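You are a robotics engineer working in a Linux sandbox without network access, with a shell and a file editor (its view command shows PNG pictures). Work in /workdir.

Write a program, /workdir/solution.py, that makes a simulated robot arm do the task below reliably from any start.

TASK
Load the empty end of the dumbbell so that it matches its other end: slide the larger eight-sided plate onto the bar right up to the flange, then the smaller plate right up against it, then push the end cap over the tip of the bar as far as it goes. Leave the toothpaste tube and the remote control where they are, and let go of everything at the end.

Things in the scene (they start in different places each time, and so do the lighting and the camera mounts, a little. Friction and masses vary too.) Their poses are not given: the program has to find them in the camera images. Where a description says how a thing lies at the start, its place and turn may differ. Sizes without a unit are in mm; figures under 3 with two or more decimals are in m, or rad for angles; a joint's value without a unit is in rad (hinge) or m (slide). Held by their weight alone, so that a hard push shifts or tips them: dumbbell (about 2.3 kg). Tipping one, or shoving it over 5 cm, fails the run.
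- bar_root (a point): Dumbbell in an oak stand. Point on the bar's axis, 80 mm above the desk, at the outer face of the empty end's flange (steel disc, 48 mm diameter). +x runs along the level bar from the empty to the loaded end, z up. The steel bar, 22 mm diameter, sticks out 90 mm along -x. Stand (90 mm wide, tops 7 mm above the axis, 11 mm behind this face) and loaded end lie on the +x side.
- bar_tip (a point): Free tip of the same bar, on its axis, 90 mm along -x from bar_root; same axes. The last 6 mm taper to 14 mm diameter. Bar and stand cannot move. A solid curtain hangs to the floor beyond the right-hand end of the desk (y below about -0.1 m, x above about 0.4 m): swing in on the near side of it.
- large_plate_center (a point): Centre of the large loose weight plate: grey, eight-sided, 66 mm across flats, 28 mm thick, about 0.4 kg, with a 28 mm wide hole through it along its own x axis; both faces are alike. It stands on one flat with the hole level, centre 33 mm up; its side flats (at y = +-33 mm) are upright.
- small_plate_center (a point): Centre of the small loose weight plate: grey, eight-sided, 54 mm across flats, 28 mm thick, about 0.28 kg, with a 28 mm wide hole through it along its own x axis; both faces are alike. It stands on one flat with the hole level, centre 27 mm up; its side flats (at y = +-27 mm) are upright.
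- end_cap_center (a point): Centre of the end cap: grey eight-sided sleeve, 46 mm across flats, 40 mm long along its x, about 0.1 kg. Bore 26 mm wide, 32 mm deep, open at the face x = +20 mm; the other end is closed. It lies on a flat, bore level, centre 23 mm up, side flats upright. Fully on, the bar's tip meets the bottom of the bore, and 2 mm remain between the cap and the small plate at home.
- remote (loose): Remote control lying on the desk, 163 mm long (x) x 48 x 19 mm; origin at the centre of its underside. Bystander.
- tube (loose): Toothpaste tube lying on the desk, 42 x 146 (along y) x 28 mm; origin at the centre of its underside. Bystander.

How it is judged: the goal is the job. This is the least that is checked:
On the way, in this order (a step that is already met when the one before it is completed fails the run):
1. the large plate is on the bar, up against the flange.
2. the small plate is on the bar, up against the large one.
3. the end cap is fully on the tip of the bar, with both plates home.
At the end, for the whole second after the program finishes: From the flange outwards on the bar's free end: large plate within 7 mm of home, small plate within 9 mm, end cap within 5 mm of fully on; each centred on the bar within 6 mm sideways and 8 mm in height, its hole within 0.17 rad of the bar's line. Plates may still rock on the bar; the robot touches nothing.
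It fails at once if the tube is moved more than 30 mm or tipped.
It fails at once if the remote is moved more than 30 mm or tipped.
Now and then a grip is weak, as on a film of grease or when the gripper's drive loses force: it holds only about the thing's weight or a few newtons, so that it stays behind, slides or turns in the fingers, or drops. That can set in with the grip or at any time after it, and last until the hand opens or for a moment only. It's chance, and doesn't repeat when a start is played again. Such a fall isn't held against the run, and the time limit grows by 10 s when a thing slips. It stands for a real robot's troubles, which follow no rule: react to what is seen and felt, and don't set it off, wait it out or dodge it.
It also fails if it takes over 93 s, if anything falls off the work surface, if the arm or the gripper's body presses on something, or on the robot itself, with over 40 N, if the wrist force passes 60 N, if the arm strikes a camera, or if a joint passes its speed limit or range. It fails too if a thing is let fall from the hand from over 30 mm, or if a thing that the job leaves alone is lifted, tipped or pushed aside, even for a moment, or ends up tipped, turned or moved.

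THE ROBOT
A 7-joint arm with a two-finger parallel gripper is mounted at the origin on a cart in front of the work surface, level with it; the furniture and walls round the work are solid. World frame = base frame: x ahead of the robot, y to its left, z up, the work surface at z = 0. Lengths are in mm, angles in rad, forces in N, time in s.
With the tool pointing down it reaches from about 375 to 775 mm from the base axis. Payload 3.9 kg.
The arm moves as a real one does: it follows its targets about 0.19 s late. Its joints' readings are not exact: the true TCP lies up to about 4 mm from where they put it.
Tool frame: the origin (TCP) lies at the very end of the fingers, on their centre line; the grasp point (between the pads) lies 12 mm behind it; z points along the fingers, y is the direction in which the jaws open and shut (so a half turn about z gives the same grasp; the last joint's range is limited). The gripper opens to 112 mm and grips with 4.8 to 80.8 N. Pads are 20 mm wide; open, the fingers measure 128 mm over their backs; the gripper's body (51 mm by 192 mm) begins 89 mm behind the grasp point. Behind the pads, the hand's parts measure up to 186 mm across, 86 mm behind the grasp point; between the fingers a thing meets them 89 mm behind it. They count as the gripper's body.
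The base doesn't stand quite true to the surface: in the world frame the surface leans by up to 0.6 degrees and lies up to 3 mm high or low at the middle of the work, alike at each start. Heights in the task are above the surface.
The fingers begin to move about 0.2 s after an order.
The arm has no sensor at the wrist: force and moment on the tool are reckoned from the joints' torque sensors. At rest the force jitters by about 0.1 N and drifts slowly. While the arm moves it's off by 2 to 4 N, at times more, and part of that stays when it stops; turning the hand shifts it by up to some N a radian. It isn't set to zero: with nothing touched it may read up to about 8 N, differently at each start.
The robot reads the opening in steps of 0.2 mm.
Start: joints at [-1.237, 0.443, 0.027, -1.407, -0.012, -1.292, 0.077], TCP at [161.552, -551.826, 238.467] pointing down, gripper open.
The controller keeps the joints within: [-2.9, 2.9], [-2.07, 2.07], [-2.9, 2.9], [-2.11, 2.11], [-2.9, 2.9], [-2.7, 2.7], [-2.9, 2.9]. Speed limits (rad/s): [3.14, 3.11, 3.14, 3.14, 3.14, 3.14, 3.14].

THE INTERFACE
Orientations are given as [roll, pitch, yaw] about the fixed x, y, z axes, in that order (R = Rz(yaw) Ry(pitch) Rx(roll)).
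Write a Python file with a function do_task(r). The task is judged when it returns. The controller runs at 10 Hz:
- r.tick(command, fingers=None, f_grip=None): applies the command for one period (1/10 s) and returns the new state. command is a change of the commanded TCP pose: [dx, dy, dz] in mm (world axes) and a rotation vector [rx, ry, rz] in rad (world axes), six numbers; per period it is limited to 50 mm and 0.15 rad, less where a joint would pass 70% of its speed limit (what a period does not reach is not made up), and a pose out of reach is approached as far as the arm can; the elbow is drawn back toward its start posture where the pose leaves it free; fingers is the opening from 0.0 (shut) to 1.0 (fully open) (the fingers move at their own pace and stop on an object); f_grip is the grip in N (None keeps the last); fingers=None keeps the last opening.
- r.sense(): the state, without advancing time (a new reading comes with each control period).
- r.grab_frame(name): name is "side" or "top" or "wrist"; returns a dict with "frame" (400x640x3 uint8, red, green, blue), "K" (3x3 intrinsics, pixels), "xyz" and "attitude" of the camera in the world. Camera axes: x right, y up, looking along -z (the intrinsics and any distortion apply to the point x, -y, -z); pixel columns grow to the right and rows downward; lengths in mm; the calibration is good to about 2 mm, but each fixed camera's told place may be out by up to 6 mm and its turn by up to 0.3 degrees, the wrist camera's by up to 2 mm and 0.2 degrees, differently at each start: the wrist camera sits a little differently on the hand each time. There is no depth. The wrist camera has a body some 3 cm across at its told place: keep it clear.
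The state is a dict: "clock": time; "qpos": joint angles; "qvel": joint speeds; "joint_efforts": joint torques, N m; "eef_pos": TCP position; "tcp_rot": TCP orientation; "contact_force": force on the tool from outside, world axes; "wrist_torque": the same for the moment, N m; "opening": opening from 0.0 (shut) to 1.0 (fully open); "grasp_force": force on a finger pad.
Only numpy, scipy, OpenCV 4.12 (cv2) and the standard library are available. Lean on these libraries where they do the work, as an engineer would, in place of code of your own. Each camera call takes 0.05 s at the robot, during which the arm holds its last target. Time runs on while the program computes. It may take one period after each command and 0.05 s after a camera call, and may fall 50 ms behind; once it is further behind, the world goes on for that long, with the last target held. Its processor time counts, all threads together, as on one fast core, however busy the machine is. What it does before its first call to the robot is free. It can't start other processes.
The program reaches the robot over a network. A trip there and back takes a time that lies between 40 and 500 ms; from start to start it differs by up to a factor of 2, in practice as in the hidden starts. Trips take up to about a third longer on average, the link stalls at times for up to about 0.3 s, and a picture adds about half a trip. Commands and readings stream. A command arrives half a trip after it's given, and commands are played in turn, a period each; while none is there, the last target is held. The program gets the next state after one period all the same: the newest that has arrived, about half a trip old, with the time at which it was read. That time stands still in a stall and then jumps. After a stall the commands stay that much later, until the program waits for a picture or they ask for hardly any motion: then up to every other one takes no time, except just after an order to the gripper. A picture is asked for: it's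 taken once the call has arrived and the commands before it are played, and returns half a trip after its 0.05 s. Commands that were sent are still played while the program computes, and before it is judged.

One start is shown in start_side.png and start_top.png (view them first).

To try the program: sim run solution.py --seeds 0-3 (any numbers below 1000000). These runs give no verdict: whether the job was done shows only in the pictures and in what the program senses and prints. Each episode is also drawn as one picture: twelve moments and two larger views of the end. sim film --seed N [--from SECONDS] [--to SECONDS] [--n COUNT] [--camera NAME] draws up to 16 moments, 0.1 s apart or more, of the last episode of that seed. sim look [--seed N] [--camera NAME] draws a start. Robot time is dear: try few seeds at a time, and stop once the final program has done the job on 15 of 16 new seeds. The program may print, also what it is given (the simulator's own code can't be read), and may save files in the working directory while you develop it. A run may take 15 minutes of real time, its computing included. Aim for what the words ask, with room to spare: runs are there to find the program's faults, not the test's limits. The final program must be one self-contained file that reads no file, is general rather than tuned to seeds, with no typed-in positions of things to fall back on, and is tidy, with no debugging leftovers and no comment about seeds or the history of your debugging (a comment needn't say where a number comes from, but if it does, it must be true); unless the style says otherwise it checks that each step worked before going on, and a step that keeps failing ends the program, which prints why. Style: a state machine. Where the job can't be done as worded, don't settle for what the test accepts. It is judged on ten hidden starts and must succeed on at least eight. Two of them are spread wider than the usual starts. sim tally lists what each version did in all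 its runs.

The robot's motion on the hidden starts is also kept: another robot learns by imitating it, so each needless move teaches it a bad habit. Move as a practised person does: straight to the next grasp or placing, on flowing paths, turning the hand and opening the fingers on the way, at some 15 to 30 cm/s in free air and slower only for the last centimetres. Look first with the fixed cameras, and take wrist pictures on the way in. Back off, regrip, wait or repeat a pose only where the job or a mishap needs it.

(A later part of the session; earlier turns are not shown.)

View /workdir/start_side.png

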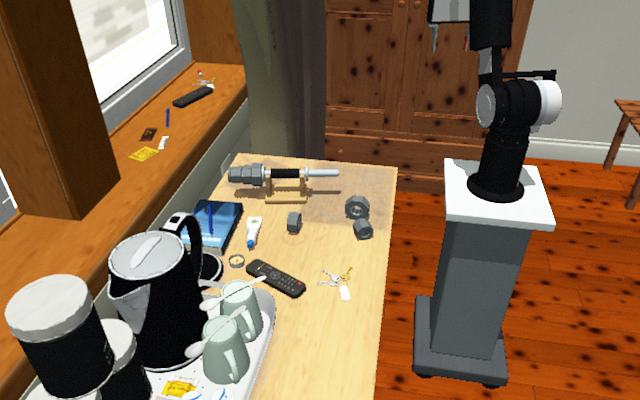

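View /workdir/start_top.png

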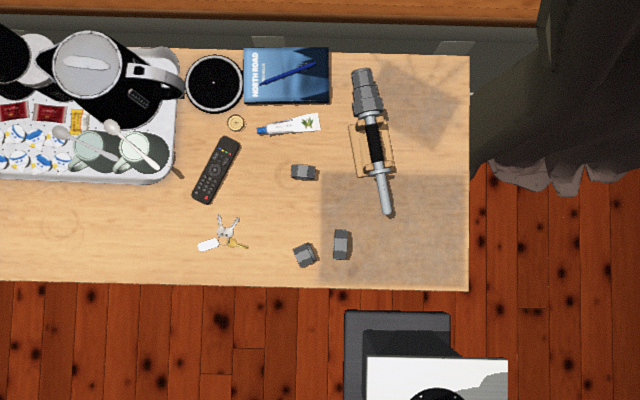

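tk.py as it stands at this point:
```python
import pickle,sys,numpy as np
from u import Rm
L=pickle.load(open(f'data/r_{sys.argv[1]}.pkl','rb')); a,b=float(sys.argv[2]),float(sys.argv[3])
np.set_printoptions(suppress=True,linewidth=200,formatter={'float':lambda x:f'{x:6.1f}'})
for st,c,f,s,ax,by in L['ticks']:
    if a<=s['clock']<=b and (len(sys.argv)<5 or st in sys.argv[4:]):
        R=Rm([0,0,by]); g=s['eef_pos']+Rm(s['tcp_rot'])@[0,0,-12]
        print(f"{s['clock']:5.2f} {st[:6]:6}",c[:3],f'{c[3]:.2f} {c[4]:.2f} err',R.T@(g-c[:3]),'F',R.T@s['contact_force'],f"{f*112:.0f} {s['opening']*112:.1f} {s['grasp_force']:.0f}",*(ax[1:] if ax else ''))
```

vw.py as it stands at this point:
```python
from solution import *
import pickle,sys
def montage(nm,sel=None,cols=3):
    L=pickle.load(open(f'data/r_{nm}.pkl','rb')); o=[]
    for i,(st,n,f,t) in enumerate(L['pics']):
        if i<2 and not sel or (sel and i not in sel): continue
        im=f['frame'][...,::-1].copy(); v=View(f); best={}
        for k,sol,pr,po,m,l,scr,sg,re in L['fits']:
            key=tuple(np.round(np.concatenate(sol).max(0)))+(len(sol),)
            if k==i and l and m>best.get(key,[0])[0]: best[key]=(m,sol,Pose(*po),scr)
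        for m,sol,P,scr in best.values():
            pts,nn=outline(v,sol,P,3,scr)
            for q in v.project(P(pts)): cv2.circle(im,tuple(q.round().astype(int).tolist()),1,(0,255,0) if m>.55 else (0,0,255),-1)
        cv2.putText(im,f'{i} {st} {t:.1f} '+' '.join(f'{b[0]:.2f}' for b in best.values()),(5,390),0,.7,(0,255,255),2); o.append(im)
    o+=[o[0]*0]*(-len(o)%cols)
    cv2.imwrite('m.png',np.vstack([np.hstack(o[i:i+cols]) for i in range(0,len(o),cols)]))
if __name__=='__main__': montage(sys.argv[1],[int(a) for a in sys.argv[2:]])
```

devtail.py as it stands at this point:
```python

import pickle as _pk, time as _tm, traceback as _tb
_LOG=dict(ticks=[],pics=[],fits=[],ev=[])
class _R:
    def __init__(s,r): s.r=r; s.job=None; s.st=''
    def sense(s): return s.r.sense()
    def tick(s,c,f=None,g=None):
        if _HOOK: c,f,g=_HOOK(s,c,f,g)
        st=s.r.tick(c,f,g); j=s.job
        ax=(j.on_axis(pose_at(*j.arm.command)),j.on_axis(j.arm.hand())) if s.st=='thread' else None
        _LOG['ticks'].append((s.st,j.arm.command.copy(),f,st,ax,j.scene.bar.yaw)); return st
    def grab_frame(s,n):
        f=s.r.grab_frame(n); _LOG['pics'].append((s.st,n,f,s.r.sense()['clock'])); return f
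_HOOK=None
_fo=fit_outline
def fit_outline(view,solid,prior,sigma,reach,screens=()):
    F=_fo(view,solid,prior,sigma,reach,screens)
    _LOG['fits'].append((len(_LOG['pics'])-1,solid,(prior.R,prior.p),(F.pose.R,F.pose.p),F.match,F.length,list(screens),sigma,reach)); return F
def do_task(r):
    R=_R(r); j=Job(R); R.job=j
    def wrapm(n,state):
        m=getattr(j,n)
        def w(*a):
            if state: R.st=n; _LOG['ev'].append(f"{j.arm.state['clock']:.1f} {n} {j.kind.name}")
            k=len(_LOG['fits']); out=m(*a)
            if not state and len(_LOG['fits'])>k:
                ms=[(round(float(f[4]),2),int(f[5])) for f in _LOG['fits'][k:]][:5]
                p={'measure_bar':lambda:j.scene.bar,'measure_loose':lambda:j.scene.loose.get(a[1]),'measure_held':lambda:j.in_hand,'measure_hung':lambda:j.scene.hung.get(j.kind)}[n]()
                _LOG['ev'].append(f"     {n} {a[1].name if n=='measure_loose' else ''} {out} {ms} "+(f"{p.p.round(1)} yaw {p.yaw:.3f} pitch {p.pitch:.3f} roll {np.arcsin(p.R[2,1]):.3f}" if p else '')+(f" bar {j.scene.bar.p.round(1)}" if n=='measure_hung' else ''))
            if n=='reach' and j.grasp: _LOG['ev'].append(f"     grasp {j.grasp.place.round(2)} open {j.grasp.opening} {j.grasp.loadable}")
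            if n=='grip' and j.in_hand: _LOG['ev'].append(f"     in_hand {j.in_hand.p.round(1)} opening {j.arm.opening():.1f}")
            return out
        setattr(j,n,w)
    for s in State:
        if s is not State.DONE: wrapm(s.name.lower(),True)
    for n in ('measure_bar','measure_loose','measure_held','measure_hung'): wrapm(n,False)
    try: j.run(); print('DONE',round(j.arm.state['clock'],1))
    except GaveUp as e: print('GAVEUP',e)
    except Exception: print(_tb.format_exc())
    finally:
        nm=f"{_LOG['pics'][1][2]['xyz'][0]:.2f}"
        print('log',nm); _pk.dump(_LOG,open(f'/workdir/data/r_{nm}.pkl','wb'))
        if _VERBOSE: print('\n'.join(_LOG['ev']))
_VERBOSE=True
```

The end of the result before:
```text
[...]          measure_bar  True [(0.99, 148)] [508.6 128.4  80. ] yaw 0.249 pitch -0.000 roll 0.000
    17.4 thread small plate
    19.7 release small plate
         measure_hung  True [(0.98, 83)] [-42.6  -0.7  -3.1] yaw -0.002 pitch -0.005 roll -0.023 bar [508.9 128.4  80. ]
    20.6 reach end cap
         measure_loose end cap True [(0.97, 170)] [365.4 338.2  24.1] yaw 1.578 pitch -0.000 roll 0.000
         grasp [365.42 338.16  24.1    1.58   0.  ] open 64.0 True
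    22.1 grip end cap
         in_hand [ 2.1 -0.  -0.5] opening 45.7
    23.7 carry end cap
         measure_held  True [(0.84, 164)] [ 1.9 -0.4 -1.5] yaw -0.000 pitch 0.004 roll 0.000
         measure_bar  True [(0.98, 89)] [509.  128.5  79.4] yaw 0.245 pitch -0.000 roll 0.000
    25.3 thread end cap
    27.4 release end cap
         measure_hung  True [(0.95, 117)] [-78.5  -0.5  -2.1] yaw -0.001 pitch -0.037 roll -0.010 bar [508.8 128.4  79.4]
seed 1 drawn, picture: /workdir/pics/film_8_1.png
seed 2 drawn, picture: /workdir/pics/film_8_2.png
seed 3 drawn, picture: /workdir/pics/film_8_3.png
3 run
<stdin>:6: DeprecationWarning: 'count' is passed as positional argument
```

```bash
cd /workdir; cat > sm.py <<'E'
import pickle,sys,numpy as np
for nm in sys.argv[1:]:
    L=pickle.load(open(f'data/r_{nm}.pkl','rb')); T=L['ticks']; F=np.array([t[3]['contact_force'] for t in T])
    from scipy.ndimage import median_filter
    d=F-median_filter(F,(15,1),mode='nearest'); n=np.linalg.norm(d,axis=1)
    print(nm,[(round(T[i][3]['clock'],1),T[i][0],d[i].round().tolist()) for i in np.flatnonzero(n>6.5)])
E
python3 sm.py 418.68 417.31 403.40; python3 tk.py 418.68 5.3 6.4;python3 tk.py 418.68 8.0 11.5; sed -i 's/^_VERBOSE=True/_VERBOSE=False/' devtail.py; cat solution.py devtail.py > dev.py; sim run dev.py --seeds 4-9
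```

```text
418.68 [(15.2, 'grip', [-2.0, -1.0, 8.0]), (15.3, 'carry', [-3.0, -1.0, 15.0]), (15.4, 'carry', [-4.0, -3.0, 20.0])]
417.31 [(18.6, 'release', [-7.0, -2.0, 1.0]), (27.5, 'release', [-7.0, -3.0, 0.0])]
403.40 [(28.6, 'release', [-8.0, -0.0, 1.0])]
 5.33 grip   [ 671.2  261.5   51.2] 0.40 0.00 err [   1.7   -0.6   31.7] F [  -0.8    0.1    0.2] 78 77.9 0
 5.43 grip   [ 671.2  261.5   41.9] 0.40 0.00 err [   0.9   -0.5   27.1] F [  -0.5   -0.2    0.2] 78 77.9 0
 5.53 grip   [ 671.2  261.5   37.7] 0.40 0.00 err [   0.3   -0.5   18.5] F [  -0.3    0.4   -0.5] 78 77.9 0
 5.63 grip   [ 671.2  261.5   37.2] 0.40 0.00 err [  -0.1   -0.4    9.3] F [  -0.1   -0.7   -1.1] 78 77.9 0
 5.73 grip   [ 671.2  261.5   37.2] 0.40 0.00 err [  -0.3   -0.4    3.8] F [   0.6   -0.4    1.1] 54 77.9 0
 5.83 grip   [ 671.2  261.5   37.2] 0.40 0.00 err [  -0.4   -0.4    1.6] F [   1.0   -0.8    0.9] 54 77.9 0
 5.93 grip   [ 671.2  261.5   37.4] 0.40 0.00 err [  -1.1   -0.4    0.4] F [   0.3   -0.2    0.2] 54 74.6 0
 6.03 grip   [ 671.2  261.5   38.5] 0.40 0.00 err [  -1.8   -0.3   -1.4] F [   0.9    1.3    4.3] 54 65.8 45
 6.13 carry  [ 671.2  261.5   39.3] 0.40 0.00 err [  -1.8   -0.4   -2.1] F [   0.7    0.8   -2.2] 54 65.8 45
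 6.23 carry  [ 671.2  261.5   44.4] 0.40 0.00 err [  -1.6   -0.3   -7.0] F [  -0.1    0.5   -3.7] 54 65.8 45
 6.33 carry  [ 671.2  261.5   55.7] 0.40 0.00 err [  -0.3   -0.0  -17.0] F [   0.9    0.4   -3.9] 54 65.8 45
 8.03 carry  [ 382.4   95.1  117.0] 0.24 0.00 err [  53.3   14.2   37.1] F [  -0.9   -0.5   -2.4] 54 65.8 45
 8.13 carry  [ 381.5   94.5  101.0] 0.24 0.00 err [  32.0    8.0   45.4] F [  -3.1   -1.7   -4.4] 54 65.8 45
 8.23 carry  [ 381.5   94.5   88.1] 0.24 0.00 err [  16.3    3.7   46.4] F [  -2.0   -0.1   -6.8] 54 65.8 45
 8.33 carry  [ 381.5   94.5   81.8] 0.24 0.00 err [   9.3    1.9   40.5] F [  -1.3   -1.3   -4.0] 54 65.8 45
 8.43 carry  [ 381.5   94.5   81.0] 0.24 0.00 err [   6.3    1.3   27.6] F [  -1.2    0.2   -4.8] 54 65.8 45
 8.71 thread [ 384.2   96.3   81.4] 0.24 0.00 err [  -1.0   -0.7    5.0] F [  -0.7    1.5   -4.5] 54 65.8 45 [-120.9   -0.8   26.9]
 8.81 thread [ 388.7   98.5   81.8] 0.25 0.00 err [  -6.5   -1.7    2.3] F [  -0.4    1.5   -4.4] 54 65.8 45 [-125.2   -1.7    4.6]
 8.91 thread [ 393.6   99.7   81.8] 0.25 0.00 err [ -12.0   -1.7    0.5] F [  -2.6    1.5   -4.8] 54 65.8 45 [-125.6   -1.7    2.3]
 9.01 thread [ 398.4  100.9   81.8] 0.25 0.00 err [ -11.9   -1.3    0.3] F [   0.0    0.3   -4.6] 54 65.8 45 [-126.2   -1.7    0.5]
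 9.11 thread [ 403.2  102.4   81.7] 0.25 0.00 err [ -11.4   -1.0    0.7] F [  -0.7    1.1   -4.7] 54 65.8 45 [-121.1   -1.3    0.3]
 9.21 thread [ 408.0  103.8   81.6] 0.25 0.00 err [ -11.7   -0.6    0.9] F [  -2.4    0.5   -4.3] 54 65.8 45 [-115.6   -0.8    0.7]
 9.31 thread [ 412.9  105.0   81.4] 0.25 0.00 err [ -11.6    0.1    0.9] F [  -1.7    1.3   -4.3] 54 65.8 45 [-110.9   -0.2    0.7]
 9.41 thread [ 419.7  106.6   81.3] 0.25 0.00 err [ -13.6    0.2    0.9] F [  -1.5    0.2   -5.7] 54 65.8 45 [-105.8    0.5    0.6]
 9.51 thread [ 428.5  108.7   81.2] 0.25 0.00 err [ -17.2    0.3    0.8] F [  -0.8    0.0   -4.1] 54 65.8 45 [-100.7    0.6    0.4]
 9.61 thread [ 437.2  110.8   81.2] 0.25 0.00 err [ -19.4    0.3    0.9] F [  -1.3    0.2   -4.3] 54 65.8 45 [ -95.4    0.5    0.3]
 9.71 thread [ 446.0  112.9   81.1] 0.25 0.00 err [ -20.2    0.5    0.8] F [  -1.5   -0.1   -3.3] 54 65.8 45 [ -88.6    0.4    0.3]
 9.81 thread [ 454.7  115.0   81.1] 0.25 0.00 err [ -20.5    0.5    0.7] F [  -0.7    0.8   -4.9] 54 65.8 45 [ -80.3    0.5    0.2]
 9.91 thread [ 463.5  117.1   81.1] 0.25 0.00 err [ -20.5    0.2    0.6] F [  -1.5    0.0   -4.2] 54 65.8 45 [ -71.7    0.5   -0.0]
10.01 thread [ 472.2  119.3   81.1] 0.25 0.00 err [ -20.6   -0.0    0.6] F [  -0.7    0.6   -3.1] 54 65.8 45 [ -62.7    0.1   -0.1]
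10.11 thread [ 480.1  121.3   81.1] 0.25 0.00 err [ -19.8   -0.2    0.6] F [  -0.5    0.8   -4.8] 54 65.8 45 [ -53.8   -0.2   -0.1]
10.21 thread [ 484.5  122.5   81.1] 0.25 0.00 err [ -15.4   -0.3    0.5] F [  -1.4   -0.2   -4.8] 54 65.8 45 [ -44.8   -0.3   -0.1]
10.31 thread [ 486.8  123.2   81.1] 0.25 0.00 err [ -10.2   -0.4    0.5] F [  -1.3   -0.2   -5.2] 54 65.8 45 [ -35.9   -0.4   -0.1]
10.41 thread [ 488.1  123.6   81.2] 0.25 0.00 err [  -6.3   -0.5    0.4] F [  -1.5    1.2   -6.2] 54 65.8 45 [ -28.2   -0.4   -0.1]
10.51 thread [ 489.0  123.9   81.2] 0.25 0.00 err [  -4.0   -0.6    0.4] F [  -2.6    0.9   -4.1] 54 65.8 45 [ -23.0   -0.4   -0.2]
10.61 thread [ 489.9  124.2   81.2] 0.25 0.00 err [  -2.9   -0.5    0.5] F [  -1.7    1.5   -4.7] 54 65.8 45 [ -19.7   -0.4   -0.1]
10.71 thread [ 490.7  124.5   81.2] 0.25 0.00 err [  -2.4   -0.5    0.6] F [  -1.6    0.4   -5.3] 54 65.8 45 [ -17.7   -0.3    0.0]
10.81 thread [ 491.6  124.7   81.2] 0.25 0.00 err [  -2.3   -0.5    0.8] F [  -1.5    0.2   -5.0] 54 65.8 45 [ -16.4   -0.2    0.1]
10.91 thread [ 492.4  125.0   81.2] 0.25 0.00 err [  -2.2   -0.4    0.8] F [  -1.5    0.8   -4.1] 54 65.8 45 [ -15.3   -0.1    0.2]
11.01 thread [ 493.3  125.2   81.1] 0.25 0.00 err [  -3.0   -0.4    0.6] F [  -3.4    0.8   -4.1] 54 65.8 45 [ -14.4   -0.1    0.2]
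11.11 thread [ 494.2  125.4   81.1] 0.25 0.00 err [  -3.8   -0.5    0.4] F [  -5.9    0.5   -3.8] 54 65.8 45 [ -14.2   -0.0    0.0]
11.21 releas [ 491.5  124.7   81.1] 0.25 0.00 err [  -0.0   -0.5    0.3] F [  -5.3    0.3   -4.3] 78 65.8 45
11.31 releas [ 491.5  124.7   81.1] 0.25 0.00 err [   0.7   -0.4    0.3] F [  -5.4    0.2   -4.6] 78 65.8 45
11.41 releas [ 491.5  124.7   81.1] 0.25 0.00 err [   1.2   -0.5    0.3] F [  -2.1    0.1   -1.3] 78 69.1 0
seed 4: ran (29.89 s, 0.28 s of it while the program computed)
  peaks (forces smoothed over 0.04 s; joint_speed as a share of its limit): {'wrist_N': 22.97, 'joint_speed': 0.57}
  printed:
    DONE 28.5
    log 419.52
seed 5: ran (20.01 s, 0.29 s of it while the program computed)
  peaks (forces smoothed over 0.04 s; joint_speed as a share of its limit): {'wrist_N': 7.96, 'joint_speed': 0.33}
  printed:
    17.0 s, small plate: the wrist camera does not show the tip of the bar
    17.3 s, small plate: the wrist camera does not show the tip of the bar
    17.6 s, small plate: the wrist camera does not show the tip of the bar
    17.9 s, small plate: the wrist camera does not show the tip of the bar
    18.2 s, small plate: the wrist camera does not show the tip of the bar
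    18.6 s, small plate: the wrist camera does not show the tip of the bar
    GAVEUP CARRY keeps failing for the small plate; last, the wrist camera does not show the tip of the bar
    log 393.75
seed 6: ran (28.9 s, 0.31 s of it while the program computed)
  peaks (forces smoothed over 0.04 s; joint_speed as a share of its limit): {'wrist_N': 7.5, 'joint_speed': 0.57}
  printed:
    DONE 27.6
    log 401.52
seed 7: ran (30.16 s, 0.28 s of it while the program computed)
  peaks (forces smoothed over 0.04 s; joint_speed as a share of its limit): {'wrist_N': 27.05, 'joint_speed': 0.54}
  printed:
    DONE 28.8
    log 418.65
seed 8: ran (28.53 s, 0.28 s of it while the program computed)
  peaks (forces smoothed over 0.04 s; joint_speed as a share of its limit): {'wrist_N': 23.12, 'joint_speed': 0.61}
  printed:
    DONE 27.2
    log 392.67
seed 9: ran (28.48 s, 0.28 s of it while the program computed)
  peaks (forces smoothed over 0.04 s; joint_speed as a share of its limit): {'wrist_N': 7.08, 'joint_speed': 0.18}
  printed:
    DONE 27.1
    log 391.37
seed 4 drawn, picture: /workdir/pics/film_14_4.png
seed 5 drawn, picture: /workdir/pics/film_14_5.png
seed 6 drawn, picture: /workdir/pics/film_14_6.png
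seed 7 drawn, picture: /workdir/pics/film_14_7.png
seed 8 drawn, picture: /workdir/pics/film_14_8.png
seed 9 drawn, picture: /workdir/pics/film_14_9.png
6 run
```

```bash
cd /workdir; python3 sm.py 419.52 418.65 392.67; python3 tk.py 418.68 14.7 15.7; python3 -c "
import pickle;print('\n'.join(pickle.load(open('data/r_393.75.pkl','rb'))['ev'][:30]))"; python3 vw.py 393.75 2 3 4 5 6 7
```

View /workdir/m.png

```text
419.52 [(18.8, 'release', [-7.0, 0.0, 1.0]), (18.9, 'release', [-7.0, -0.0, 1.0]), (23.3, 'grip', [-2.0, -1.0, 9.0]), (23.4, 'carry', [-4.0, -2.0, 16.0]), (23.5, 'carry', [-6.0, -3.0, 24.0]), (27.4, 'release', [-6.0, 2.0, 2.0]), (27.5, 'release', [-6.0, 1.0, 1.0])]
418.65 [(23.9, 'grip', [-4.0, -2.0, 21.0]), (24.1, 'carry', [-3.0, -2.0, 20.0]), (24.1, 'carry', [-2.0, -1.0, 16.0])]
392.67 [(14.2, 'grip', [-3.0, 0.0, 8.0]), (14.3, 'carry', [-5.0, 0.0, 13.0]), (14.4, 'carry', [-6.0, -0.0, 18.0]), (22.3, 'grip', [-7.0, -2.0, 22.0]), (22.4, 'carry', [-6.0, -1.0, 20.0]), (22.5, 'carry', [-4.0, -1.0, 16.0])]
14.74 grip   [ 497.0  448.1   30.1] -0.37 0.00 err [  -1.1    1.0    9.4] F [  -1.5    1.8   -0.1] 72 72.0 0
14.84 grip   [ 497.0  448.1   30.1] -0.37 0.00 err [  -0.8    0.2    3.8] F [  -0.5   -0.4   -0.5] 42 72.0 0
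14.94 grip   [ 497.0  448.1   30.1] -0.37 0.00 err [  -0.3   -0.1    1.8] F [  -0.5    0.3   -0.2] 42 72.0 0
15.04 grip   [ 497.0  448.1   30.3] -0.37 0.00 err [   0.0   -0.3    1.0] F [  -1.4    0.1   -0.3] 42 68.7 0
15.14 grip   [ 497.0  448.1   31.4] -0.37 0.00 err [  -0.0   -0.3   -0.5] F [  -1.2   -0.1   -0.1] 42 57.5 0
15.24 grip   [ 497.0  448.1   31.6] -0.37 0.00 err [   0.2   -0.3   -0.8] F [  -3.0   -0.4    8.3] 42 53.8 45
15.34 carry  [ 497.0  448.1   32.2] -0.37 0.00 err [   0.4   -0.2   -1.5] F [  -4.3   -0.7   14.6] 42 53.8 45
15.44 carry  [ 496.7  447.2   37.5] -0.37 0.00 err [   1.1    0.6   -6.8] F [  -5.6   -1.6   19.9] 42 53.8 45
15.54 carry  [ 494.2  439.4   49.3] -0.36 0.00 err [   5.5    7.6  -18.5] F [  -1.2   -0.5    5.2] 42 53.8 45
15.64 carry  [ 488.7  422.1   65.8] -0.33 0.00 err [  12.2   20.9  -33.5] F [   1.1    1.4   -3.6] 42 53.8 45
0.0 survey large plate
2.3 reach large plate
     measure_bar  True [(0.85, 266)] [512.8 157.   78. ] yaw 0.125 pitch -0.000 roll 0.000
     measure_loose large plate True [(0.95, 202)] [433.5 383.1  32.5] yaw 0.909 pitch -0.000 roll 0.000
     measure_loose small plate False [(0.38, 28)] [448.4 194.7  25. ] yaw 1.169 pitch -0.000 roll 0.000
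     grasp [432.84 382.32  32.49   0.91   0.  ] open 84.0 True
4.9 grip large plate
     in_hand [ 3.3 -0.  -0.1] opening 65.8
6.2 carry large plate
     measure_held  True [(0.77, 215)] [ 3.9 -0.9  0.1] yaw -0.004 pitch -0.019 roll -0.001
     measure_bar  True [(0.99, 181)] [512.  157.1  77.2] yaw 0.126 pitch -0.000 roll 0.000
7.7 thread large plate
10.4 release large plate
     measure_hung  True [(0.73, 132)] [-14.4  -0.6  -2.2] yaw -0.006 pitch -0.017 roll -0.042 bar [512.2 157.1  77.2]
11.4 reach small plate
     measure_loose small plate True [(0.96, 174)] [447.2 195.9  25.4] yaw 1.191 pitch -0.000 roll 0.000
     grasp [446.6  194.46  25.35   1.19   0.  ] open 72.0 True
13.1 grip small plate
     in_hand [ 3.5 -0.  -0.3] opening 53.8
14.6 carry small plate
     measure_held  True [(0.92, 182)] [ 3.4 -0.9 -0.8] yaw -0.001 pitch -0.015 roll 0.000
     measure_bar  False [(0.0, 146)] [512.2 157.1  77.2] yaw 0.126 pitch -0.000 roll 0.000
17.0 carry small plate
     measure_held  True [(0.93, 184)] [ 3.5 -0.9 -0.7] yaw 0.001 pitch -0.014 roll 0.001
     measure_bar  False [(0.0, 148)] [512.2 157.1  77.2] yaw 0.126 pitch -0.000 roll 0.000
17.3 carry small plate
     measure_held  True [(0.93, 184)] [ 3.5 -0.9 -0.6] yaw -0.000 pitch -0.014 roll 0.002
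     measure_bar  False [(0.0, 148)] [512.2 157.1  77.2] yaw 0.126 pitch -0.000 roll 0.000
17.6 carry small plate
     measure_held  True [(0.93, 184)] [ 3.5 -0.9 -0.7] yaw 0.000 pitch -0.015 roll 0.003
```

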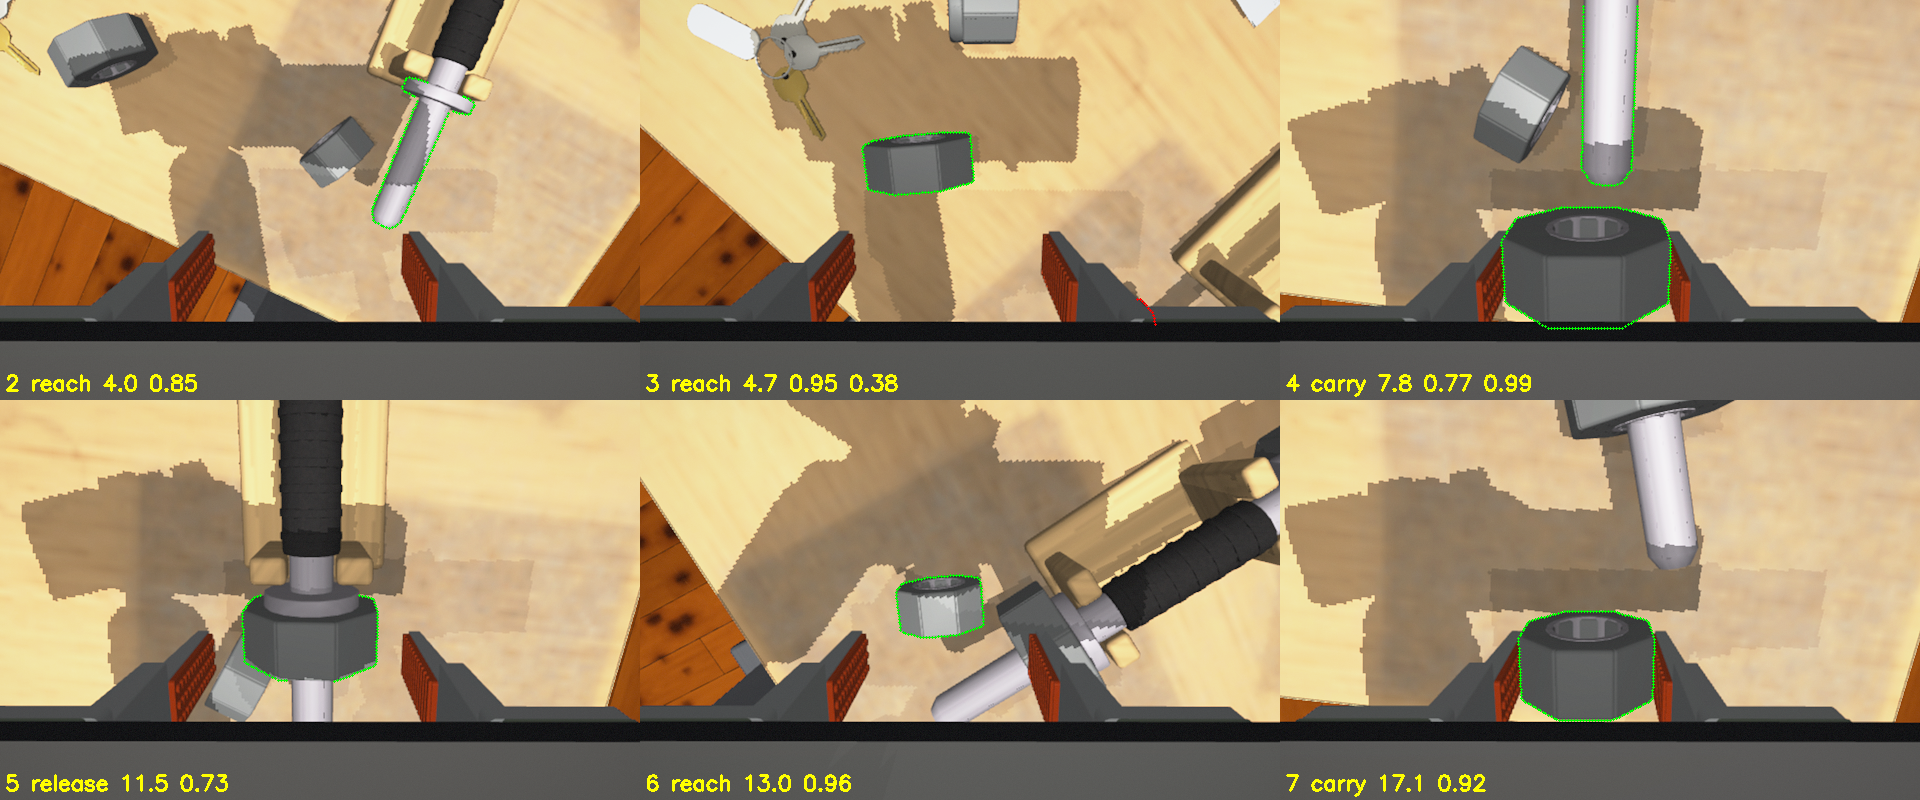

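```bash
cd /workdir; python3 tk.py 393.75 12.8 17; sim film --seed 5 --from 13.4 --to 16.7 --n 12 --camera wrist
```

```text
12.84 reach  [ 447.8  193.3  111.2] 1.17 0.00 err [   5.5   -3.0   25.8] F [  -1.9   -6.0    0.2] 72 72.0 0
13.06 reach  [ 447.2  193.9  109.4] 1.18 0.00 err [   3.7   -2.3   11.7] F [  -0.9   -6.8   -1.2] 72 72.0 0
13.16 grip   [ 446.6  194.5  105.1] 1.19 0.00 err [   3.7   -0.8   11.8] F [  -2.3   -4.8    4.3] 72 72.0 3
13.26 grip   [ 446.6  194.5   95.3] 1.19 0.00 err [   3.2    1.3   18.6] F [  -1.7   -4.2    4.7] 72 72.0 3
13.36 grip   [ 446.6  194.5   81.8] 1.19 0.00 err [   2.9    1.9   27.9] F [  -1.1   -4.4    3.8] 72 72.0 3
13.46 grip   [ 446.6  194.5   67.7] 1.19 0.00 err [   2.4    1.5   33.5] F [  -2.2   -4.4    0.5] 72 72.0 2
13.57 grip   [ 446.6  194.5   53.6] 1.19 0.00 err [   1.8    0.0   33.5] F [  -0.5   -5.7    0.2] 72 72.0 1
13.66 grip   [ 446.6  194.5   40.0] 1.19 0.00 err [   1.4   -0.1   34.1] F [  -0.6   -5.7   -0.3] 72 72.0 1
13.77 grip   [ 446.6  194.5   30.2] 1.19 0.00 err [   1.1   -0.2   28.8] F [   0.7   -6.0   -0.6] 72 72.0 0
13.86 grip   [ 446.6  194.5   25.9] 1.19 0.00 err [   1.0    0.0   21.2] F [   0.4   -7.0    0.0] 72 72.0 0
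13.96 grip   [ 446.6  194.5   25.4] 1.19 0.00 err [   0.4   -0.6   11.1] F [  -1.2   -5.1    1.6] 72 72.0 1
14.06 grip   [ 446.6  194.5   25.4] 1.19 0.00 err [  -0.1   -0.9    4.6] F [  -1.1   -6.5    0.8] 72 72.0 1
14.16 grip   [ 446.6  194.5   25.4] 1.19 0.00 err [  -0.1   -0.6    2.0] F [  -1.4   -4.6    1.1] 42 72.0 1
14.27 grip   [ 446.6  194.5   25.4] 1.19 0.00 err [  -0.1   -0.2    1.3] F [  -0.6   -4.1    2.8] 42 72.0 2
14.36 grip   [ 446.6  194.5   25.5] 1.19 0.00 err [  -0.1   -0.5    0.9] F [   1.1   -5.7    2.1] 42 69.4 1
14.46 grip   [ 446.6  194.5   26.7] 1.19 0.00 err [  -0.9   -1.3   -0.8] F [  -0.9   -6.9   -0.6] 42 58.5 0
14.56 grip   [ 446.6  194.5   26.9] 1.19 0.00 err [  -1.4   -1.5   -1.2] F [  -0.4   -6.7    0.6] 42 53.8 45
14.66 carry  [ 446.6  194.5   27.5] 1.19 0.00 err [  -1.5   -1.2   -1.6] F [  -1.1   -6.3   -4.1] 42 53.8 45
14.76 carry  [ 446.6  194.5   32.9] 1.19 0.00 err [  -0.5   -0.6   -6.2] F [  -1.3   -7.4   -3.1] 42 53.8 45
14.86 carry  [ 446.6  194.5   44.8] 1.19 0.00 err [  -0.9   -0.7  -17.5] F [  -1.2   -6.6   -2.6] 42 53.8 45
14.96 carry  [ 446.6  194.5   61.5] 1.19 0.00 err [  -2.3   -1.2  -31.9] F [  -2.4   -6.6   -3.5] 42 53.8 45
15.06 carry  [ 446.6  194.5   78.8] 1.19 0.00 err [  -2.4   -1.3  -39.6] F [  -1.8   -6.5   -4.2] 42 53.8 45
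15.16 carry  [ 446.6  194.5   96.2] 1.19 0.00 err [  -1.1   -0.8  -41.5] F [   0.0   -5.5   -5.4] 42 53.8 45
15.26 carry  [ 446.6  194.5  112.8] 1.19 0.00 err [  -0.5   -0.7  -41.5] F [  -0.3   -5.2   -4.1] 42 53.8 45
15.36 carry  [ 446.6  194.5  124.8] 1.19 0.00 err [  -0.4   -0.6  -36.6] F [   0.2   -7.1   -4.9] 42 53.8 45
15.46 carry  [ 446.3  194.2  130.2] 1.19 0.00 err [   0.2   -0.3  -25.8] F [  -1.1   -7.0   -3.4] 42 53.8 45
15.56 carry  [ 444.2  192.4  130.8] 1.15 0.00 err [   2.7    1.3  -13.5] F [  -0.1   -7.6   -2.9] 42 53.8 45
15.66 carry  [ 439.3  188.3  130.8] 1.07 0.00 err [   7.6    4.5   -5.5] F [   0.3   -7.5   -3.2] 42 53.8 45
15.77 carry  [ 432.6  182.5  130.8] 0.95 0.00 err [  13.2    8.2   -1.3] F [  -0.9   -6.7   -3.6] 42 53.8 45
15.86 carry  [ 425.7  176.6  130.8] 0.84 0.00 err [  18.9   11.2    1.2] F [  -0.1   -4.0   -3.1] 42 53.8 45
15.96 carry  [ 418.7  170.6  130.8] 0.72 0.00 err [  19.0   11.7    1.6] F [  -0.6   -6.8   -4.3] 42 53.8 45
16.06 carry  [ 411.7  164.6  130.8] 0.60 0.00 err [  19.3   11.9    1.8] F [  -1.2   -6.7   -4.0] 42 53.8 45
16.16 carry  [ 404.7  158.7  130.8] 0.48 0.00 err [  19.6   12.1    1.9] F [  -1.1   -7.8   -4.2] 42 53.8 45
16.26 carry  [ 397.7  152.7  130.8] 0.36 0.00 err [  19.7   12.2    1.9] F [  -0.6   -6.8   -4.5] 42 53.8 45
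16.36 carry  [ 391.0  147.0  130.0] 0.25 0.00 err [  19.4   12.0    2.8] F [  -1.2   -6.4   -4.6] 42 53.8 45
16.46 carry  [ 386.2  142.8  123.4] 0.17 0.00 err [  17.2   10.6    9.3] F [  -0.1   -6.0   -2.7] 42 53.8 45
16.56 carry  [ 384.0  141.0  111.0] 0.13 0.00 err [  12.6    7.5   20.3] F [  -0.3   -4.7   -3.4] 42 53.8 45
16.66 carry  [ 383.8  140.8   97.4] 0.13 0.00 err [   7.8    4.4   29.8] F [  -3.3   -3.7   -2.5] 42 53.8 45
16.76 carry  [ 383.8  140.8   84.9] 0.13 0.00 err [   5.4    2.8   35.0] F [  -3.7   -7.7   -0.4] 42 53.8 45
16.86 carry  [ 383.8  140.8   78.4] 0.13 0.00 err [   4.1    2.4   30.0] F [  -3.3   -4.4   -1.1] 42 53.8 45
16.96 carry  [ 383.8  140.8   77.5] 0.13 0.00 err [   3.1    2.4   19.2] F [  -2.0   -4.6   -4.1] 42 53.8 45
picture: /workdir/pics/part_0_5.png
```

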